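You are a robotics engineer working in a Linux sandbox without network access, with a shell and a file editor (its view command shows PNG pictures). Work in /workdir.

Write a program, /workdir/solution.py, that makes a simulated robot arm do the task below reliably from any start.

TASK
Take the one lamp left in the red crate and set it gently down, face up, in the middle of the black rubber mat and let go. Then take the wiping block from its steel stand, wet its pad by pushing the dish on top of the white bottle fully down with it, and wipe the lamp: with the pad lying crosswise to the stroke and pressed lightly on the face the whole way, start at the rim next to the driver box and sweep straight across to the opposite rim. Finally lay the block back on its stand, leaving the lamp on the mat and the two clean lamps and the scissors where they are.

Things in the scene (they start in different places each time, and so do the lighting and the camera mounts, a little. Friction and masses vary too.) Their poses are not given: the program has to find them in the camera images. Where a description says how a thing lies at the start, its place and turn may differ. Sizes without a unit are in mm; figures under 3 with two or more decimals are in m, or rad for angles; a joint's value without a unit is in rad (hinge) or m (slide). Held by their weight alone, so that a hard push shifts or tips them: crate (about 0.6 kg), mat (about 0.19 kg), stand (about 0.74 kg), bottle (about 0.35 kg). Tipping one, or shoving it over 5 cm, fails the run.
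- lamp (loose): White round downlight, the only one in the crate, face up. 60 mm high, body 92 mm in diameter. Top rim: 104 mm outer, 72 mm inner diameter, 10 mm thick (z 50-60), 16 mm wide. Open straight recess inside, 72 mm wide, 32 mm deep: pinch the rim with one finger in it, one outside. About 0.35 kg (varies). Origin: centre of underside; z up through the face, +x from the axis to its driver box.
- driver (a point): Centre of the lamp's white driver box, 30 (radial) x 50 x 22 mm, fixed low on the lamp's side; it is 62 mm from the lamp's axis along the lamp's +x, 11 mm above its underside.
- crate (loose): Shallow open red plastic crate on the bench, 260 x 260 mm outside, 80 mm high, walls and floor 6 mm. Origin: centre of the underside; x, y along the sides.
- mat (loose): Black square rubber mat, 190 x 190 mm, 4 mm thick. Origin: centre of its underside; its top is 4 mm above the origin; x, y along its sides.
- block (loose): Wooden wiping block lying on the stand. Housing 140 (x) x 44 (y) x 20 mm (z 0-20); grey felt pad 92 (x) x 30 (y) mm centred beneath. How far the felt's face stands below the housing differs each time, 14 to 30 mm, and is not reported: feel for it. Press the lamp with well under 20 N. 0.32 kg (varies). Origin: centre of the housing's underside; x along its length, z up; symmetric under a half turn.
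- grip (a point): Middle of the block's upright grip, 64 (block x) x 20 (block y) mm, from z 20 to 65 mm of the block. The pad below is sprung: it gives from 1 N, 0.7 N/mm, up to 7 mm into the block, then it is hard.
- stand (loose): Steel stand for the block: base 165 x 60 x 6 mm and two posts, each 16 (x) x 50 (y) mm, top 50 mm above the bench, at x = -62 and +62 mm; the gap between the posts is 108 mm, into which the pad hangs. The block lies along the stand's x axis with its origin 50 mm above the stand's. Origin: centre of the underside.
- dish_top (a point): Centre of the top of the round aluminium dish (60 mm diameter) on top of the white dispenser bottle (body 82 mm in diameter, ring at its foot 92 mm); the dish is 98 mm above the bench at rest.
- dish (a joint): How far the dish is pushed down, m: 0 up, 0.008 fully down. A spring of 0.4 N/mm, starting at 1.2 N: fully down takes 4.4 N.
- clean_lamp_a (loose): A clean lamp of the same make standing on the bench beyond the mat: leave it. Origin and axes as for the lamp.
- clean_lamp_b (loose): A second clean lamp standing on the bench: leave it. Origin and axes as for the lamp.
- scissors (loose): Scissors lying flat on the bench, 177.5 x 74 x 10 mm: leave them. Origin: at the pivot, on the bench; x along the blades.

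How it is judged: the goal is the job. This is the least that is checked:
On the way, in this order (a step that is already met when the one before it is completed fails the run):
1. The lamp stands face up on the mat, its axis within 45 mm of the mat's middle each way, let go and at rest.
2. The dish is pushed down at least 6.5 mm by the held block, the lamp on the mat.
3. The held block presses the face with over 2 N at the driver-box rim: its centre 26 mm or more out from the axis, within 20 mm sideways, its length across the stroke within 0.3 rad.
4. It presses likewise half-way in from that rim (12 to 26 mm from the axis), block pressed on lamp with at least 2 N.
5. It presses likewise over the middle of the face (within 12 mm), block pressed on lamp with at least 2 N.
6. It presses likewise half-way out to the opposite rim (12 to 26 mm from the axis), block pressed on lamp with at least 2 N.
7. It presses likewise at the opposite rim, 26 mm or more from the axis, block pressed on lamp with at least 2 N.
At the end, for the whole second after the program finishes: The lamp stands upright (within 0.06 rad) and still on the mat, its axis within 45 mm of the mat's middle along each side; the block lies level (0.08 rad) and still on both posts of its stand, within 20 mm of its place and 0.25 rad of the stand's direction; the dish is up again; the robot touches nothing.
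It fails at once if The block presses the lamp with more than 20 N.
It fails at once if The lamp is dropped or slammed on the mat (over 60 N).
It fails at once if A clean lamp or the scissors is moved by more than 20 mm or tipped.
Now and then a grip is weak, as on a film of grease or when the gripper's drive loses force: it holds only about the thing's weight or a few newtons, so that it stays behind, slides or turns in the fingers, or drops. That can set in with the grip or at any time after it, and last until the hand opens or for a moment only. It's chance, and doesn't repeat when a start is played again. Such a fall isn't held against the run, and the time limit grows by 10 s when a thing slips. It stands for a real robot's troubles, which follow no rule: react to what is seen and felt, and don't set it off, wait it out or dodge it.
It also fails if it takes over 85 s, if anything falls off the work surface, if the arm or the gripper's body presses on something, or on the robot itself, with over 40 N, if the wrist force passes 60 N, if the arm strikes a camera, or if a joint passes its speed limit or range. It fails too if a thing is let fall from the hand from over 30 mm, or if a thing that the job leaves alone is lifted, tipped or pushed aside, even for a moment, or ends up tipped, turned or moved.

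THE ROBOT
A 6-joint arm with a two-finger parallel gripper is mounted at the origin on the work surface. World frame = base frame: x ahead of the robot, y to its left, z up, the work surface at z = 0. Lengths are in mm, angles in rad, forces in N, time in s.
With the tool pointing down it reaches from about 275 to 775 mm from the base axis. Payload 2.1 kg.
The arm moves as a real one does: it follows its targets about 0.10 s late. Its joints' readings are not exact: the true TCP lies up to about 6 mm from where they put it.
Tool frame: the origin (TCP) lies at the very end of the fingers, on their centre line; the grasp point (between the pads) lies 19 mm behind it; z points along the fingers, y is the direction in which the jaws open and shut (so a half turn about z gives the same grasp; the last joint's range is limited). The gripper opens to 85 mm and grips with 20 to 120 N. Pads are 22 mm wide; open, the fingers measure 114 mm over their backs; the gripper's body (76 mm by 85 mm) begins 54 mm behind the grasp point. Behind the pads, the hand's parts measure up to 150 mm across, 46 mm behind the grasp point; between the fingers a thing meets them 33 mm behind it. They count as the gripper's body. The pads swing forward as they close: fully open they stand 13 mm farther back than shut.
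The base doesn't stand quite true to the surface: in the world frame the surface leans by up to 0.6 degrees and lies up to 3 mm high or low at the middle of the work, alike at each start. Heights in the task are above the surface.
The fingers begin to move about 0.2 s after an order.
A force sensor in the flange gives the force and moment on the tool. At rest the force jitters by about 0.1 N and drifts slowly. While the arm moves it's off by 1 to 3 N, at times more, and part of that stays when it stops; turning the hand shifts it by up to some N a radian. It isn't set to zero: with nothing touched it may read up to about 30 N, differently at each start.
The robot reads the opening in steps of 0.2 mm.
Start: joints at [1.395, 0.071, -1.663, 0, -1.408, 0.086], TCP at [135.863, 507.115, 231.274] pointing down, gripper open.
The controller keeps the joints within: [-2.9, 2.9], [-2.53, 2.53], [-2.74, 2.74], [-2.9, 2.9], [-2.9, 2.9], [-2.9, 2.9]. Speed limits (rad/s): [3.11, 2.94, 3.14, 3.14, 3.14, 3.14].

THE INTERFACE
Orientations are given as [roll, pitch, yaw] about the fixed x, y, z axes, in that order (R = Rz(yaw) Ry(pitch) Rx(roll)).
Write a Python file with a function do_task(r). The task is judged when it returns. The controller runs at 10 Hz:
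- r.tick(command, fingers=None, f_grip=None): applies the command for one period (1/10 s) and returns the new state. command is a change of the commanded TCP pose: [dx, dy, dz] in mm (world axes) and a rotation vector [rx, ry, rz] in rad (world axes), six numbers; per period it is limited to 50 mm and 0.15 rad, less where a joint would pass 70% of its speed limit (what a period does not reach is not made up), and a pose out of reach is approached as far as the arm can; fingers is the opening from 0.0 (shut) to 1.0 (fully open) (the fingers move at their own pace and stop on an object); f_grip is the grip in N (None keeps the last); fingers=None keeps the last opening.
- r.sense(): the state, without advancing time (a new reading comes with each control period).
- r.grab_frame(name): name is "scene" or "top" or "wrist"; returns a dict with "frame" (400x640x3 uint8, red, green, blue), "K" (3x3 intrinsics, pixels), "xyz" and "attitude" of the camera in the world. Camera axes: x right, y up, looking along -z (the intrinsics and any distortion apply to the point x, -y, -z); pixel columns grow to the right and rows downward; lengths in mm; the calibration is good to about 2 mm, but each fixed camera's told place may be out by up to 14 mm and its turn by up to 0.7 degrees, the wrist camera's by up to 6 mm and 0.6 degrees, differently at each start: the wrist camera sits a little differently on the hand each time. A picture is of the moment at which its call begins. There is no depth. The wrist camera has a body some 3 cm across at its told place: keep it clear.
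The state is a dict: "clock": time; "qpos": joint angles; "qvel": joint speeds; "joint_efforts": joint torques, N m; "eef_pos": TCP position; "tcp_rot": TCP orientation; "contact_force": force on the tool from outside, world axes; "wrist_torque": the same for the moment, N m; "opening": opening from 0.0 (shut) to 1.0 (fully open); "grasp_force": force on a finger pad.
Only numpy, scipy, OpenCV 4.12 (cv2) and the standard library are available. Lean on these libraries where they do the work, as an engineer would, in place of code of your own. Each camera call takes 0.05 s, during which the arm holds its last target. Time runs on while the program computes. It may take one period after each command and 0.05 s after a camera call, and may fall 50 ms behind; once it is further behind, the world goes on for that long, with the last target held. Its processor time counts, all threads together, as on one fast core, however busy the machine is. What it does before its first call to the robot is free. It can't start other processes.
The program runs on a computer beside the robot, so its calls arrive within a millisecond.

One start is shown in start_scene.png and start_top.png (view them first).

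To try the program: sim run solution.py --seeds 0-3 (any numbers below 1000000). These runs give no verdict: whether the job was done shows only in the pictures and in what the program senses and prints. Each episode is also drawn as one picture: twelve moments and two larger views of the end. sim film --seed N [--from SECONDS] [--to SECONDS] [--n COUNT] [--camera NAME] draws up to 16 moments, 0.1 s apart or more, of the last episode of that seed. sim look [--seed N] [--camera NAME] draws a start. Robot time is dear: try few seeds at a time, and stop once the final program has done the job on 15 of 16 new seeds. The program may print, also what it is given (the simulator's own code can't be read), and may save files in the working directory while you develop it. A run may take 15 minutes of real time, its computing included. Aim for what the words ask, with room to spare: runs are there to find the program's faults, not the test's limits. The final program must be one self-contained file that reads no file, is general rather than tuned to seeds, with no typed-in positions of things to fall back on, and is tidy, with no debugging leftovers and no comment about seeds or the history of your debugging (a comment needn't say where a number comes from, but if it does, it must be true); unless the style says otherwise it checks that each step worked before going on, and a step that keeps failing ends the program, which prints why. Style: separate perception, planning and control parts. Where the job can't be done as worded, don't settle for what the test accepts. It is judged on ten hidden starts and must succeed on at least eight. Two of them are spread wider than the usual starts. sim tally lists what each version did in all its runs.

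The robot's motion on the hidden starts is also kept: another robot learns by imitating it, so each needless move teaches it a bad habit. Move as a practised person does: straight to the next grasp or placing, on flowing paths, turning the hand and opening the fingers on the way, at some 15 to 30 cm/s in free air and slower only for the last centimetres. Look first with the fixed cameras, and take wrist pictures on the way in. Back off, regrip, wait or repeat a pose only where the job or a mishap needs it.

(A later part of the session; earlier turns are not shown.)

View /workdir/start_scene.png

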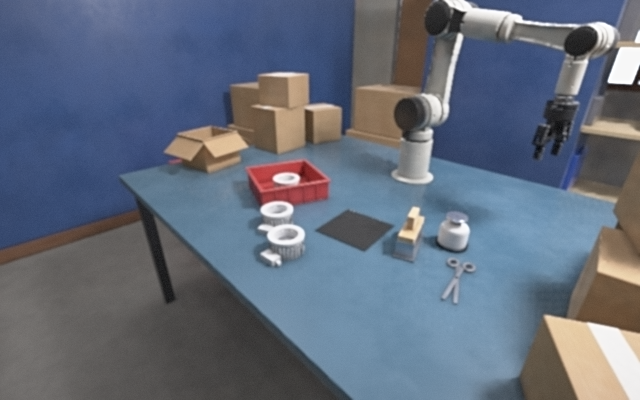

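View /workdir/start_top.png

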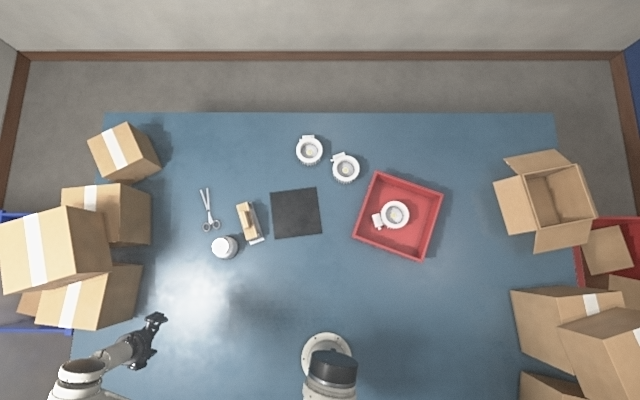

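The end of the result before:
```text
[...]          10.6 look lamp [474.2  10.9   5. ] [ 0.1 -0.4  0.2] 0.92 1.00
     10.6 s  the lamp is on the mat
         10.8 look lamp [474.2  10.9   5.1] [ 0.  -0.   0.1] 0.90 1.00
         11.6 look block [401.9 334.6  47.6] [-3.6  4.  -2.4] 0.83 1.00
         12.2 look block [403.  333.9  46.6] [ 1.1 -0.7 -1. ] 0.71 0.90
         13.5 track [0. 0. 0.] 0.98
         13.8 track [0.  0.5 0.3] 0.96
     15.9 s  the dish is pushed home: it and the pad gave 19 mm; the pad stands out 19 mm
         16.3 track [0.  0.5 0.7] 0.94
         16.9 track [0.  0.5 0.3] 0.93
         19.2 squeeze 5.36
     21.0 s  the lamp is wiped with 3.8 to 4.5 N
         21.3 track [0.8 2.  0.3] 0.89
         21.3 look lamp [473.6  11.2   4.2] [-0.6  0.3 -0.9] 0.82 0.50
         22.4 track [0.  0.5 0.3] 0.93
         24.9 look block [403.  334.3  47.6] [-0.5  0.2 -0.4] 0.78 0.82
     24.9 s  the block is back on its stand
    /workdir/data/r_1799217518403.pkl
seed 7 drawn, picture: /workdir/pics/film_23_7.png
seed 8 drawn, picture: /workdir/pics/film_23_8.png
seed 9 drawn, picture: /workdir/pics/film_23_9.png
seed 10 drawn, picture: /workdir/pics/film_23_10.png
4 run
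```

```bash
cd /workdir; wc -l dev/?_*.py solution.py; cat > dev/ws.py <<'E'
exec(open('dev/lib.py').read())
d,W=wrists(sys.argv[1]);t0,t1=map(float,sys.argv[2:4]);ims=[]
for v in W:
    if t0<=v.s['clock']<=t1:
        im=v.image.copy();cv2.putText(im,'%.1f'%v.s['clock'],(2,22),0,.8,(255,255,0),2);ims.append(im)
sheet(ims[:12],3,sys.argv[4] if len(sys.argv)>4 else 'pics/b.png')
E
python3 dev/plot.py data/r_1799217576147.pkl data/r_1799217557432.pkl data/r_1799217518403.pkl; python3 dev/ws.py data/r_1799217557432.pkl 5 15;python3 dev/ws.py data/r_1799217576147.pkl 8 15 pics/c.png
```

View /workdir/pics/a.png

View /workdir/pics/b.png

View /workdir/pics/c.png

```text
    84 dev/a_head.py
   635 dev/b_perc.py
    58 dev/c_explore.py
   204 dev/c_plan.py
   195 dev/d_ctrl.py
   338 dev/e_task.py
  1451 solution.py
  2965 total
```

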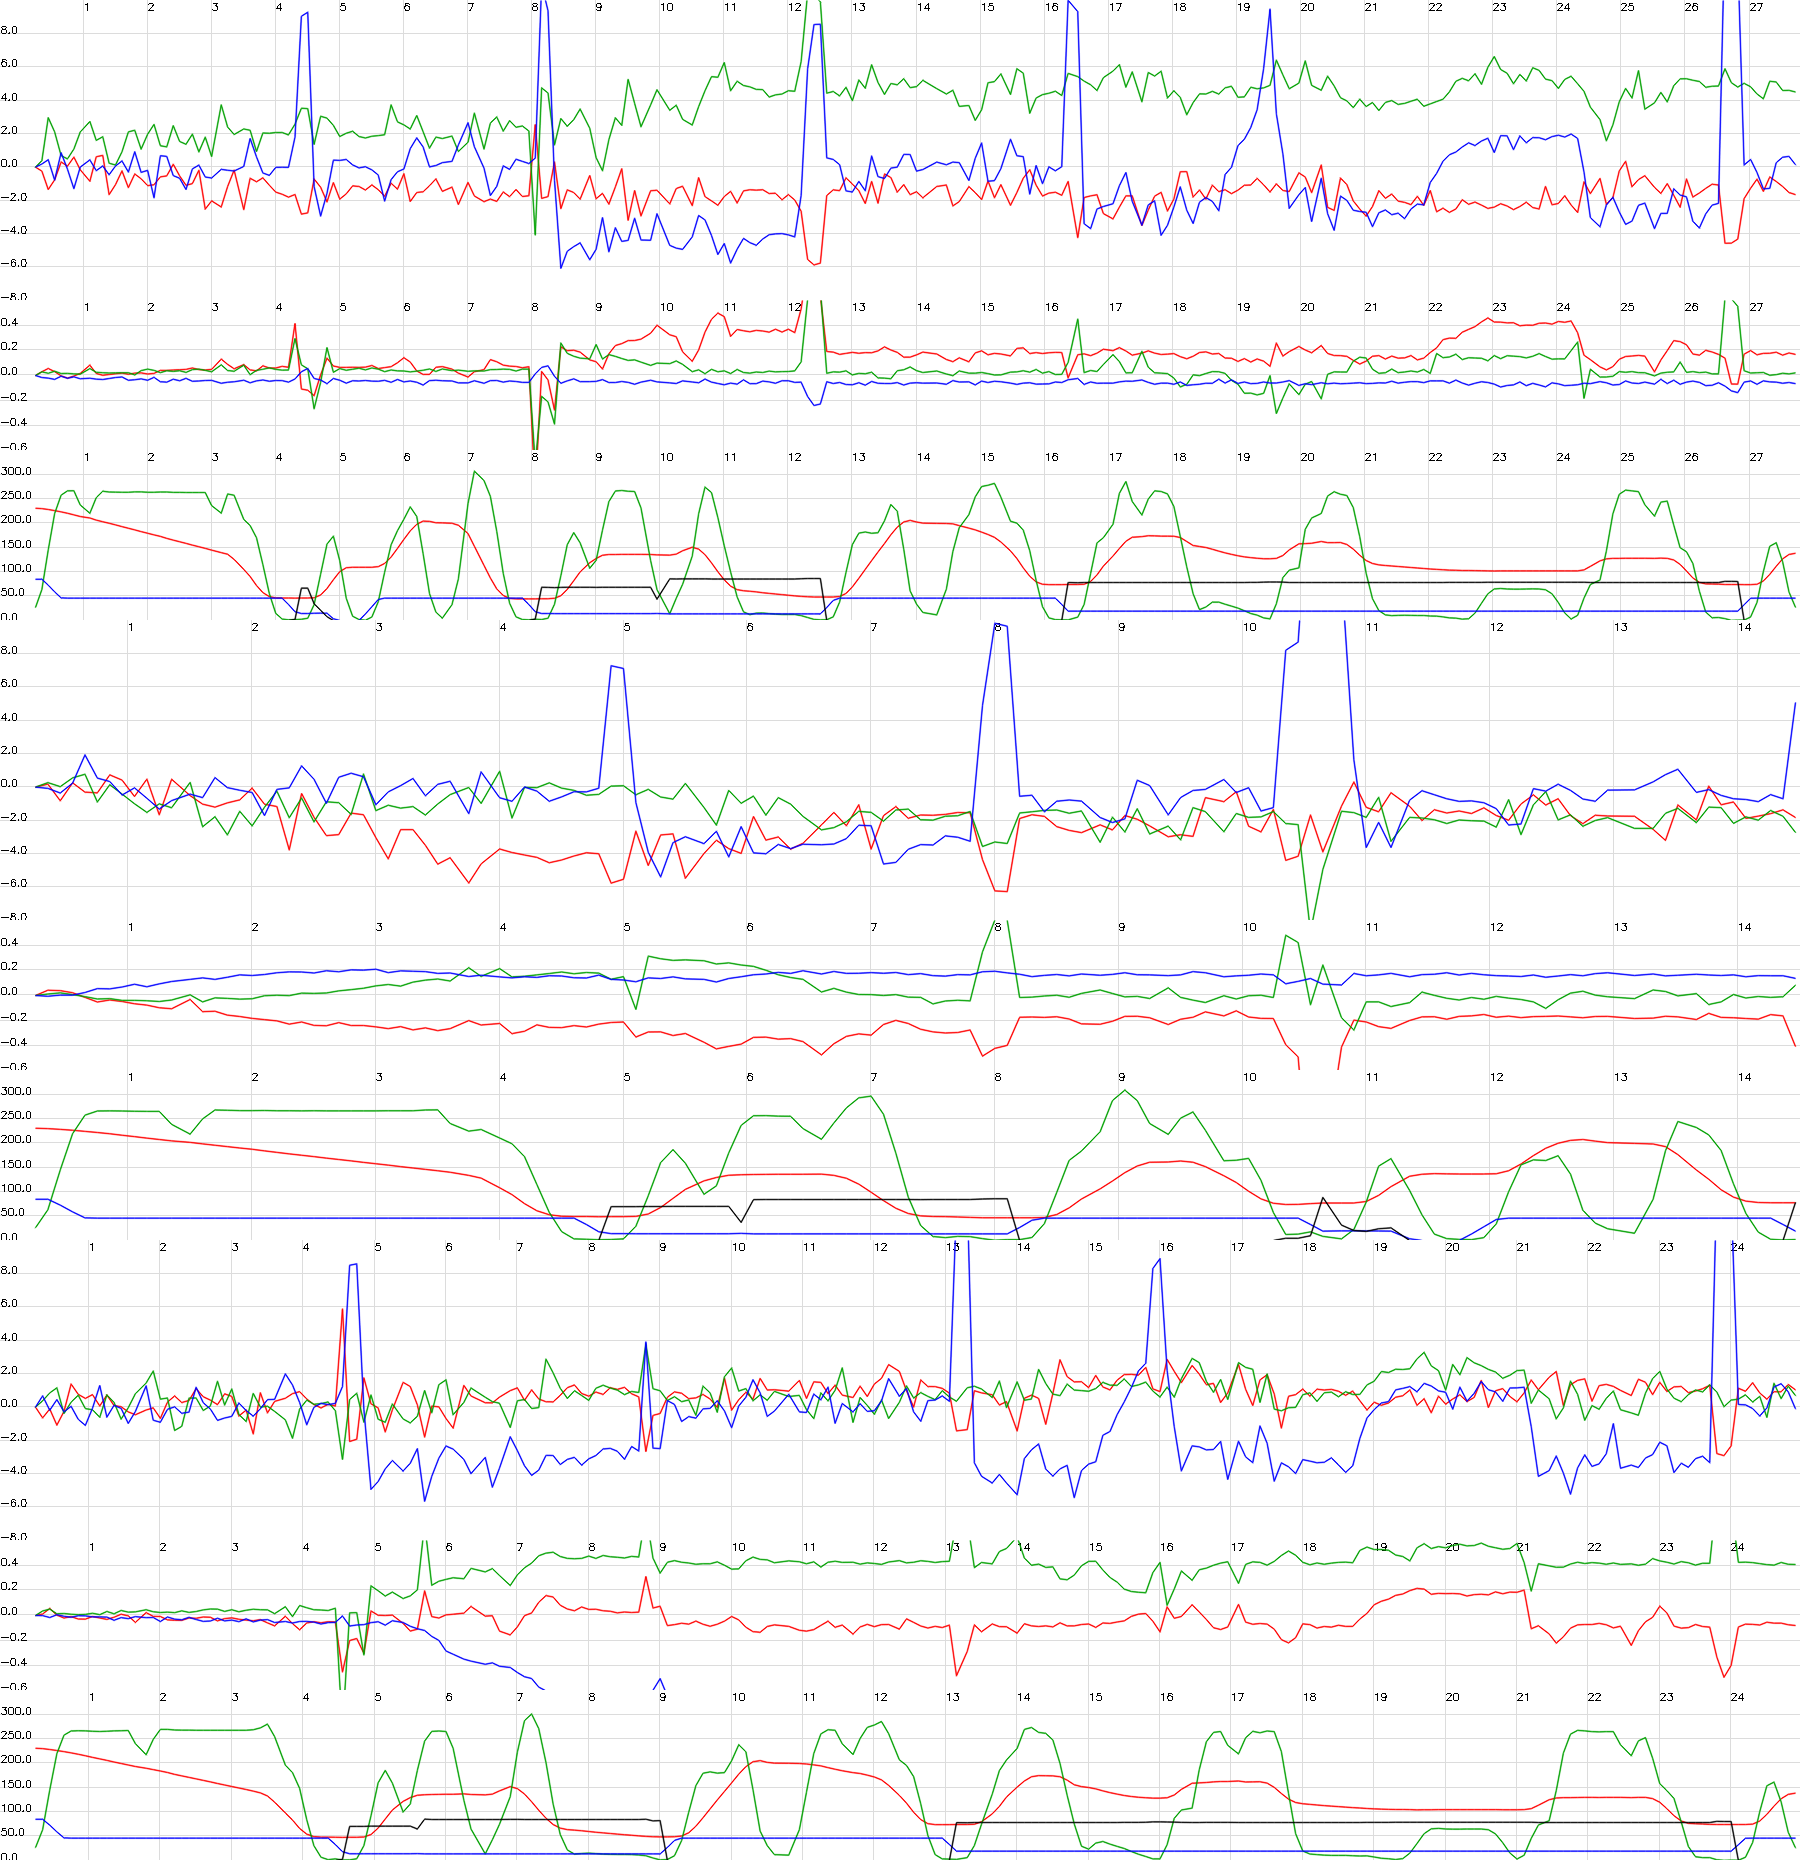

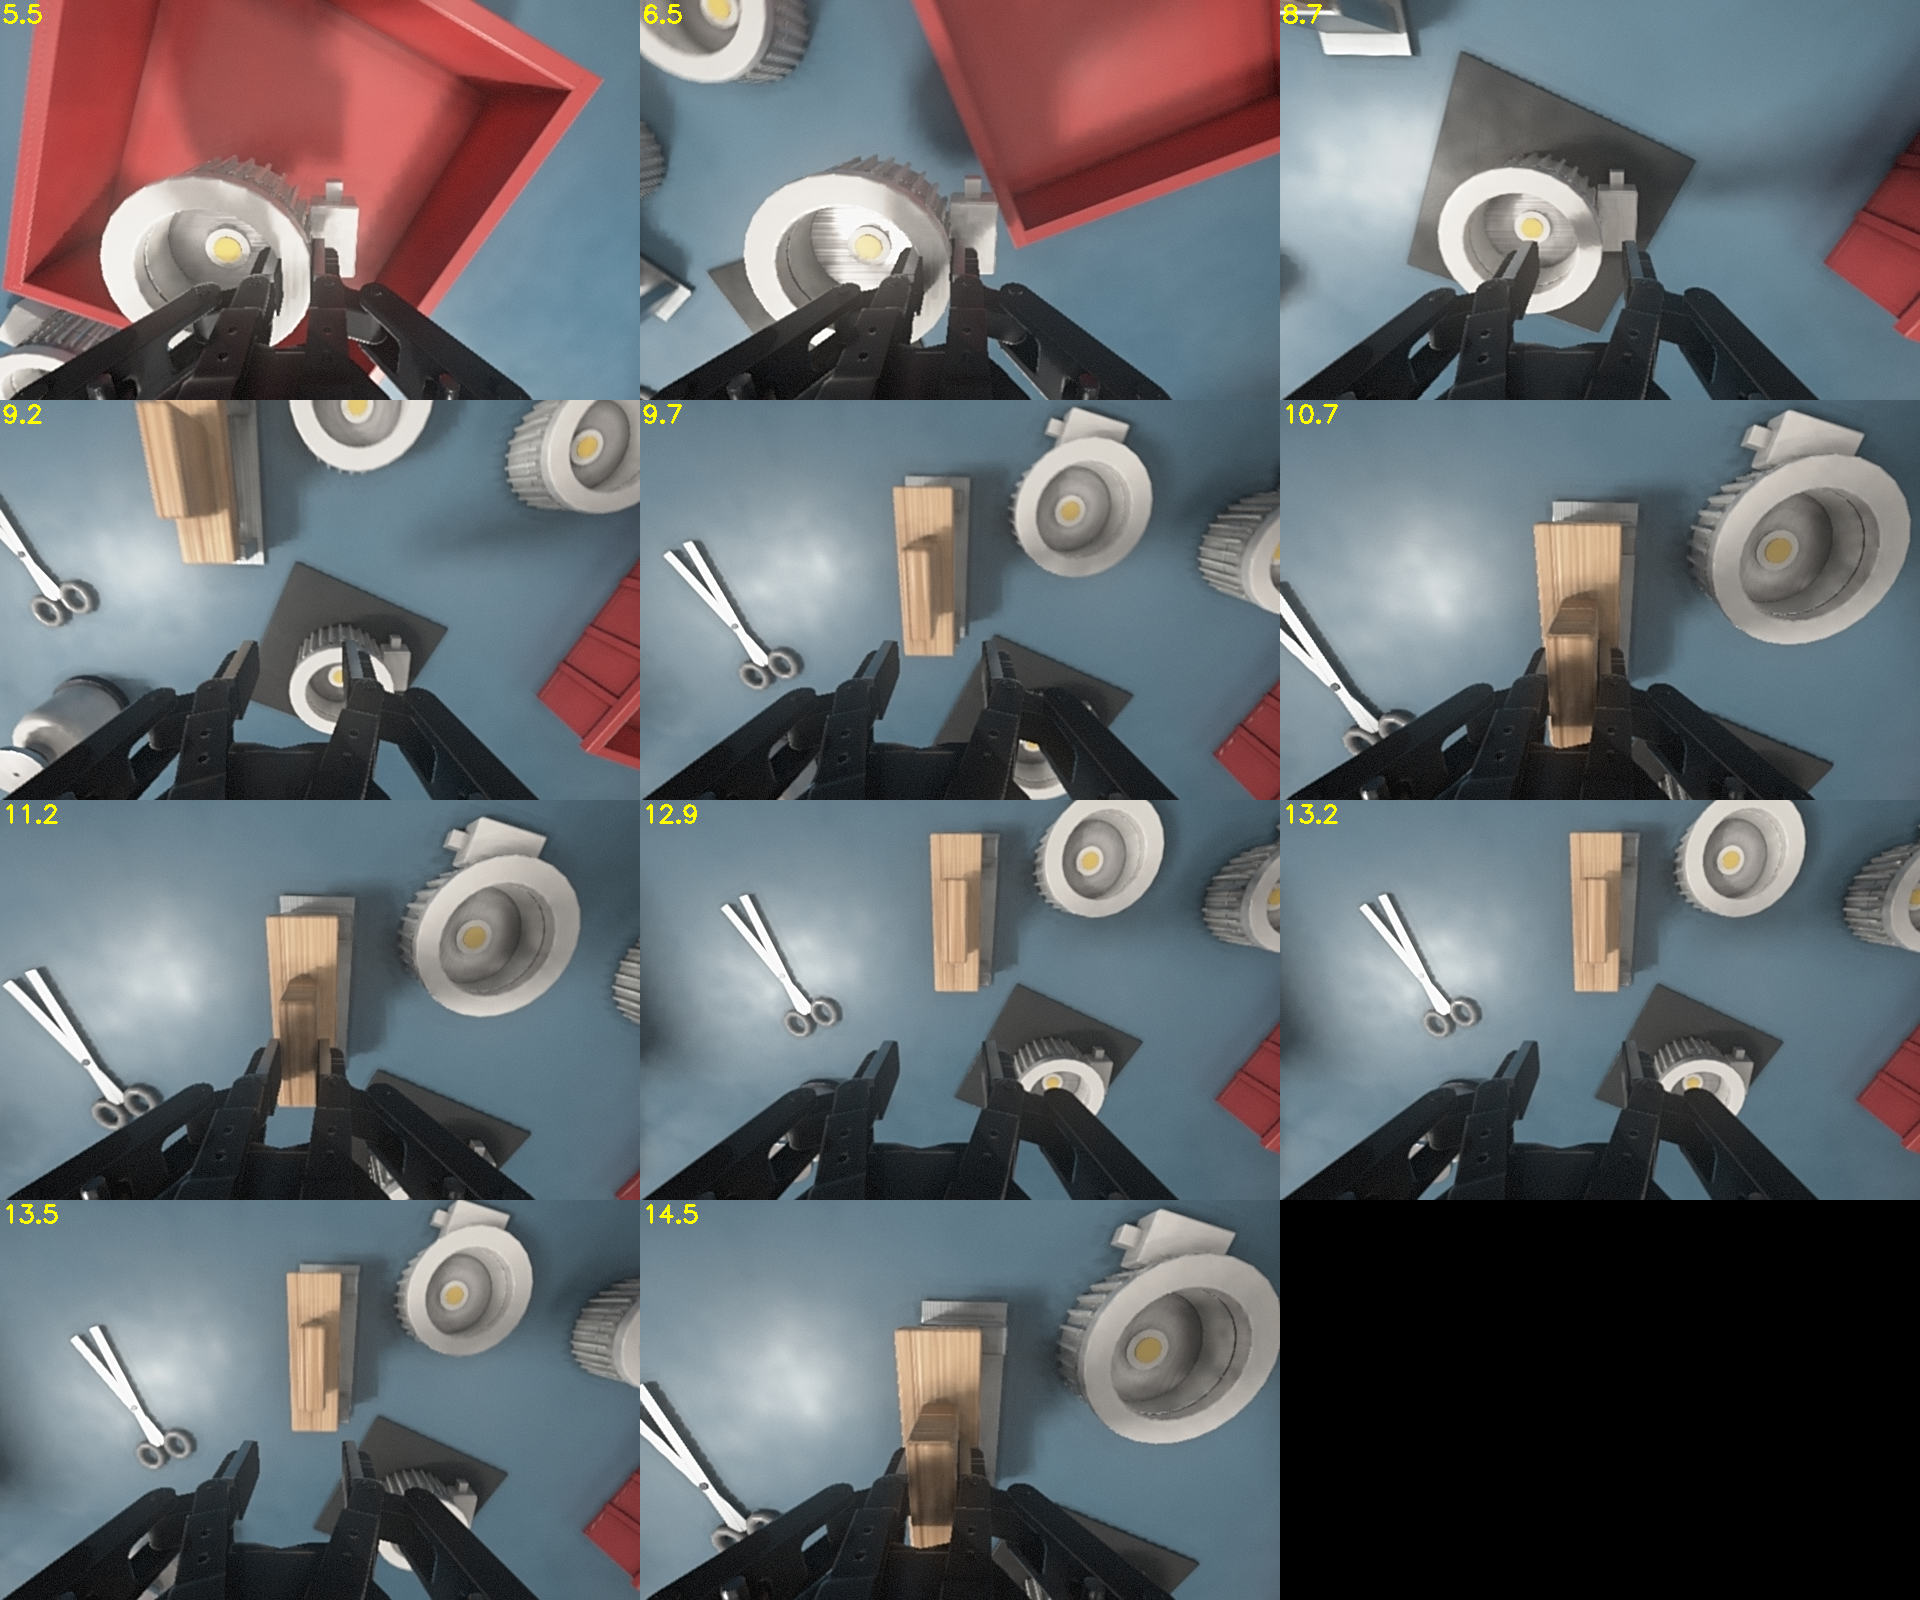

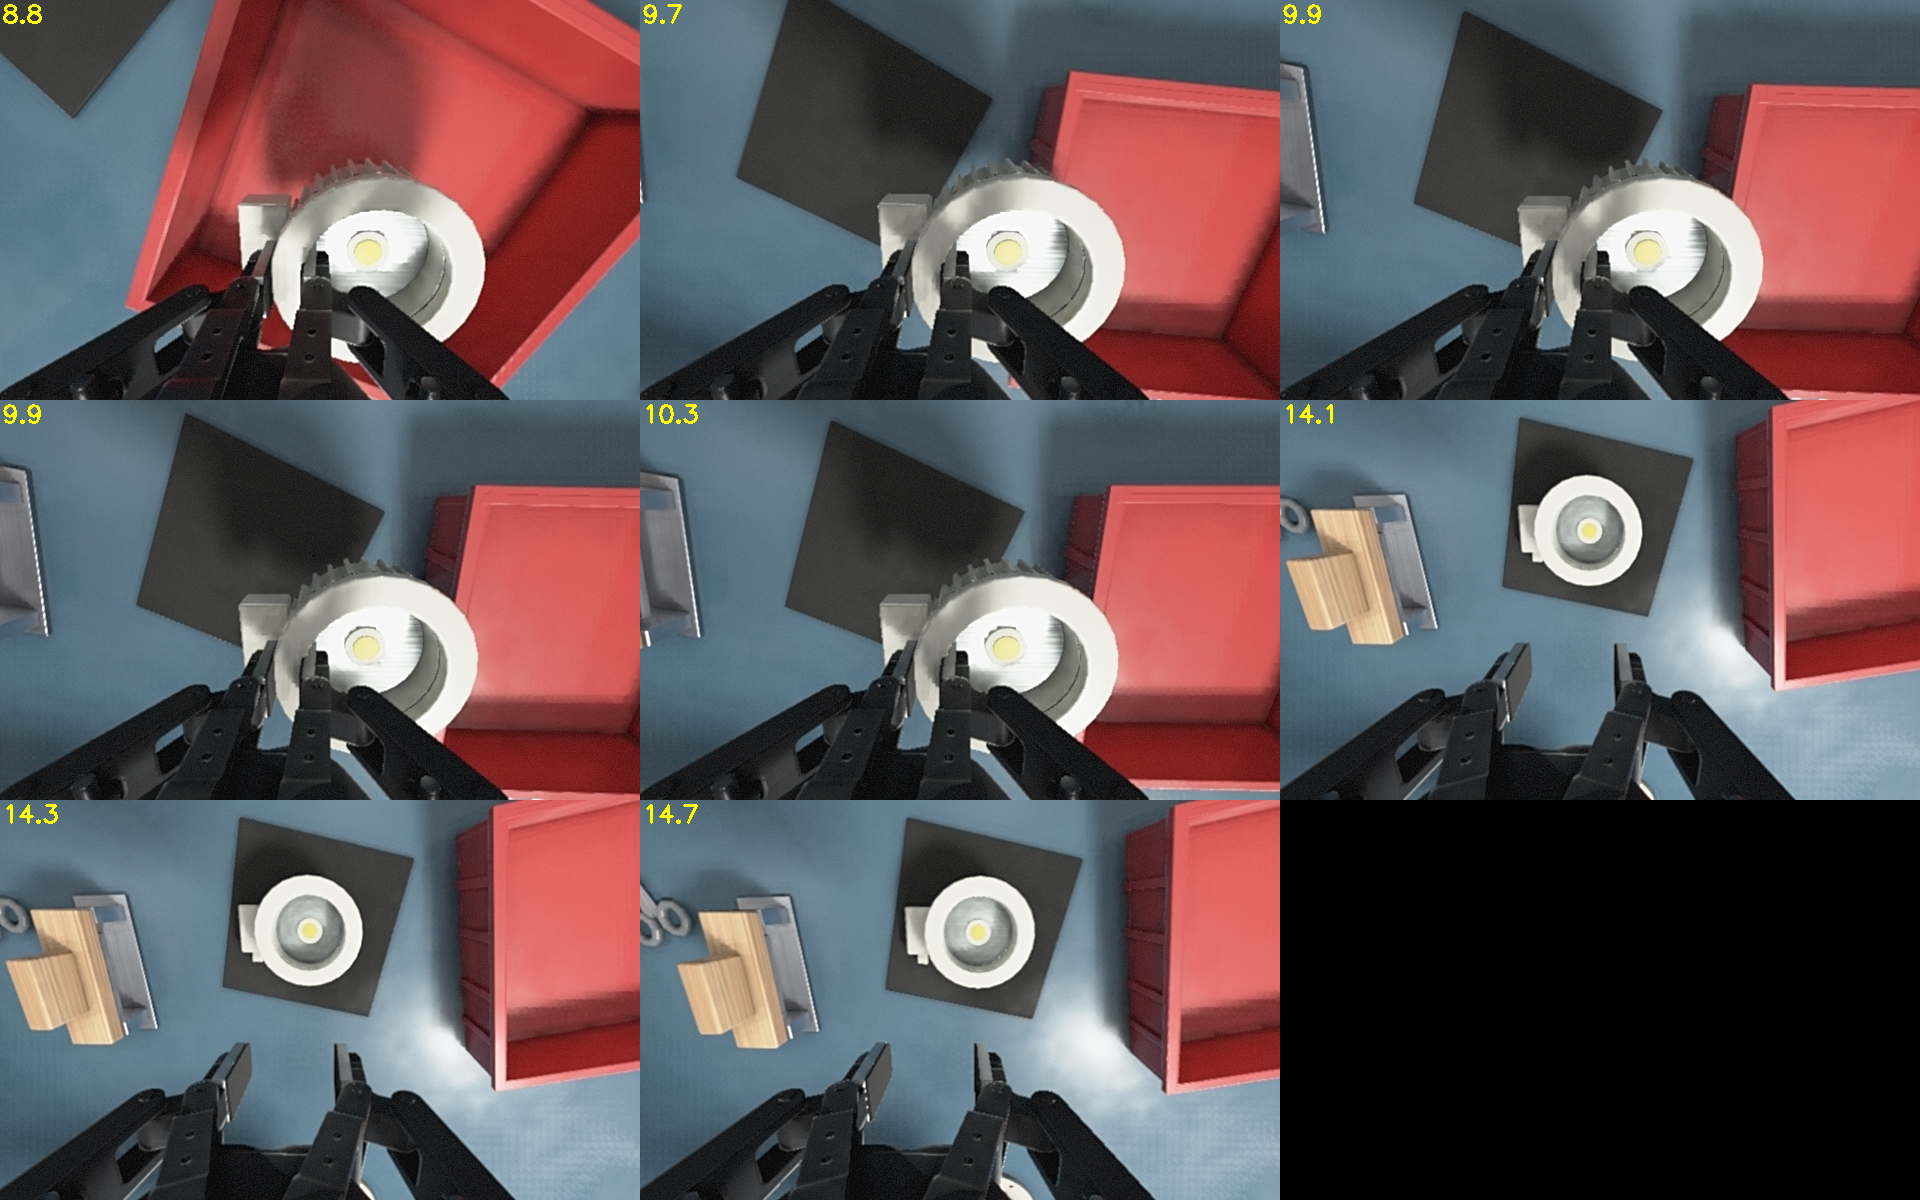

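```bash
cd /workdir; cat > dev/t5.py <<'E'
exec(open('dev/lib.py').read())
d,W=wrists('data/r_1799217557432.pkl');ims=[]
for v in W:
    t=round(v.s['clock'],1)
    if t in(9.2,9.7,12.9,13.5):
        p=make_pose((667.2,221.7,46.6) if t<10 else (667.5,228,50),.21)
        q,s=fit_pose(v,BLOCK,p,LEVEL);print(t,q[:3,3],yaw_of(q),s)
        im=big(v,4);draw(im,v,BLOCK,q,4);u=np.int32(v.project(q[None,:3,3]+[0,0,20])[0]*4);im=cv2.copyMakeBorder(im,450,450,450,450,0);ims.append(im[u[1]:u[1]+900,u[0]+225:u[0]+675])
sheet(ims,4,'pics/a.png')
E
python3 dev/t5.py
```

View /workdir/pics/a.png

```text
9.2 [669.3 224.3  44.4] 0.21281523473793987 0.5816993464052288
9.7 [667.  221.8  46.2] 0.22159996857586242 0.6328502415458938
12.9 [667.6 228.1  51.6] 0.21903379119313715 0.7769230769230769
13.5 [667.5 228.   49.9] 0.2195933650280138 0.6753246753246753
```

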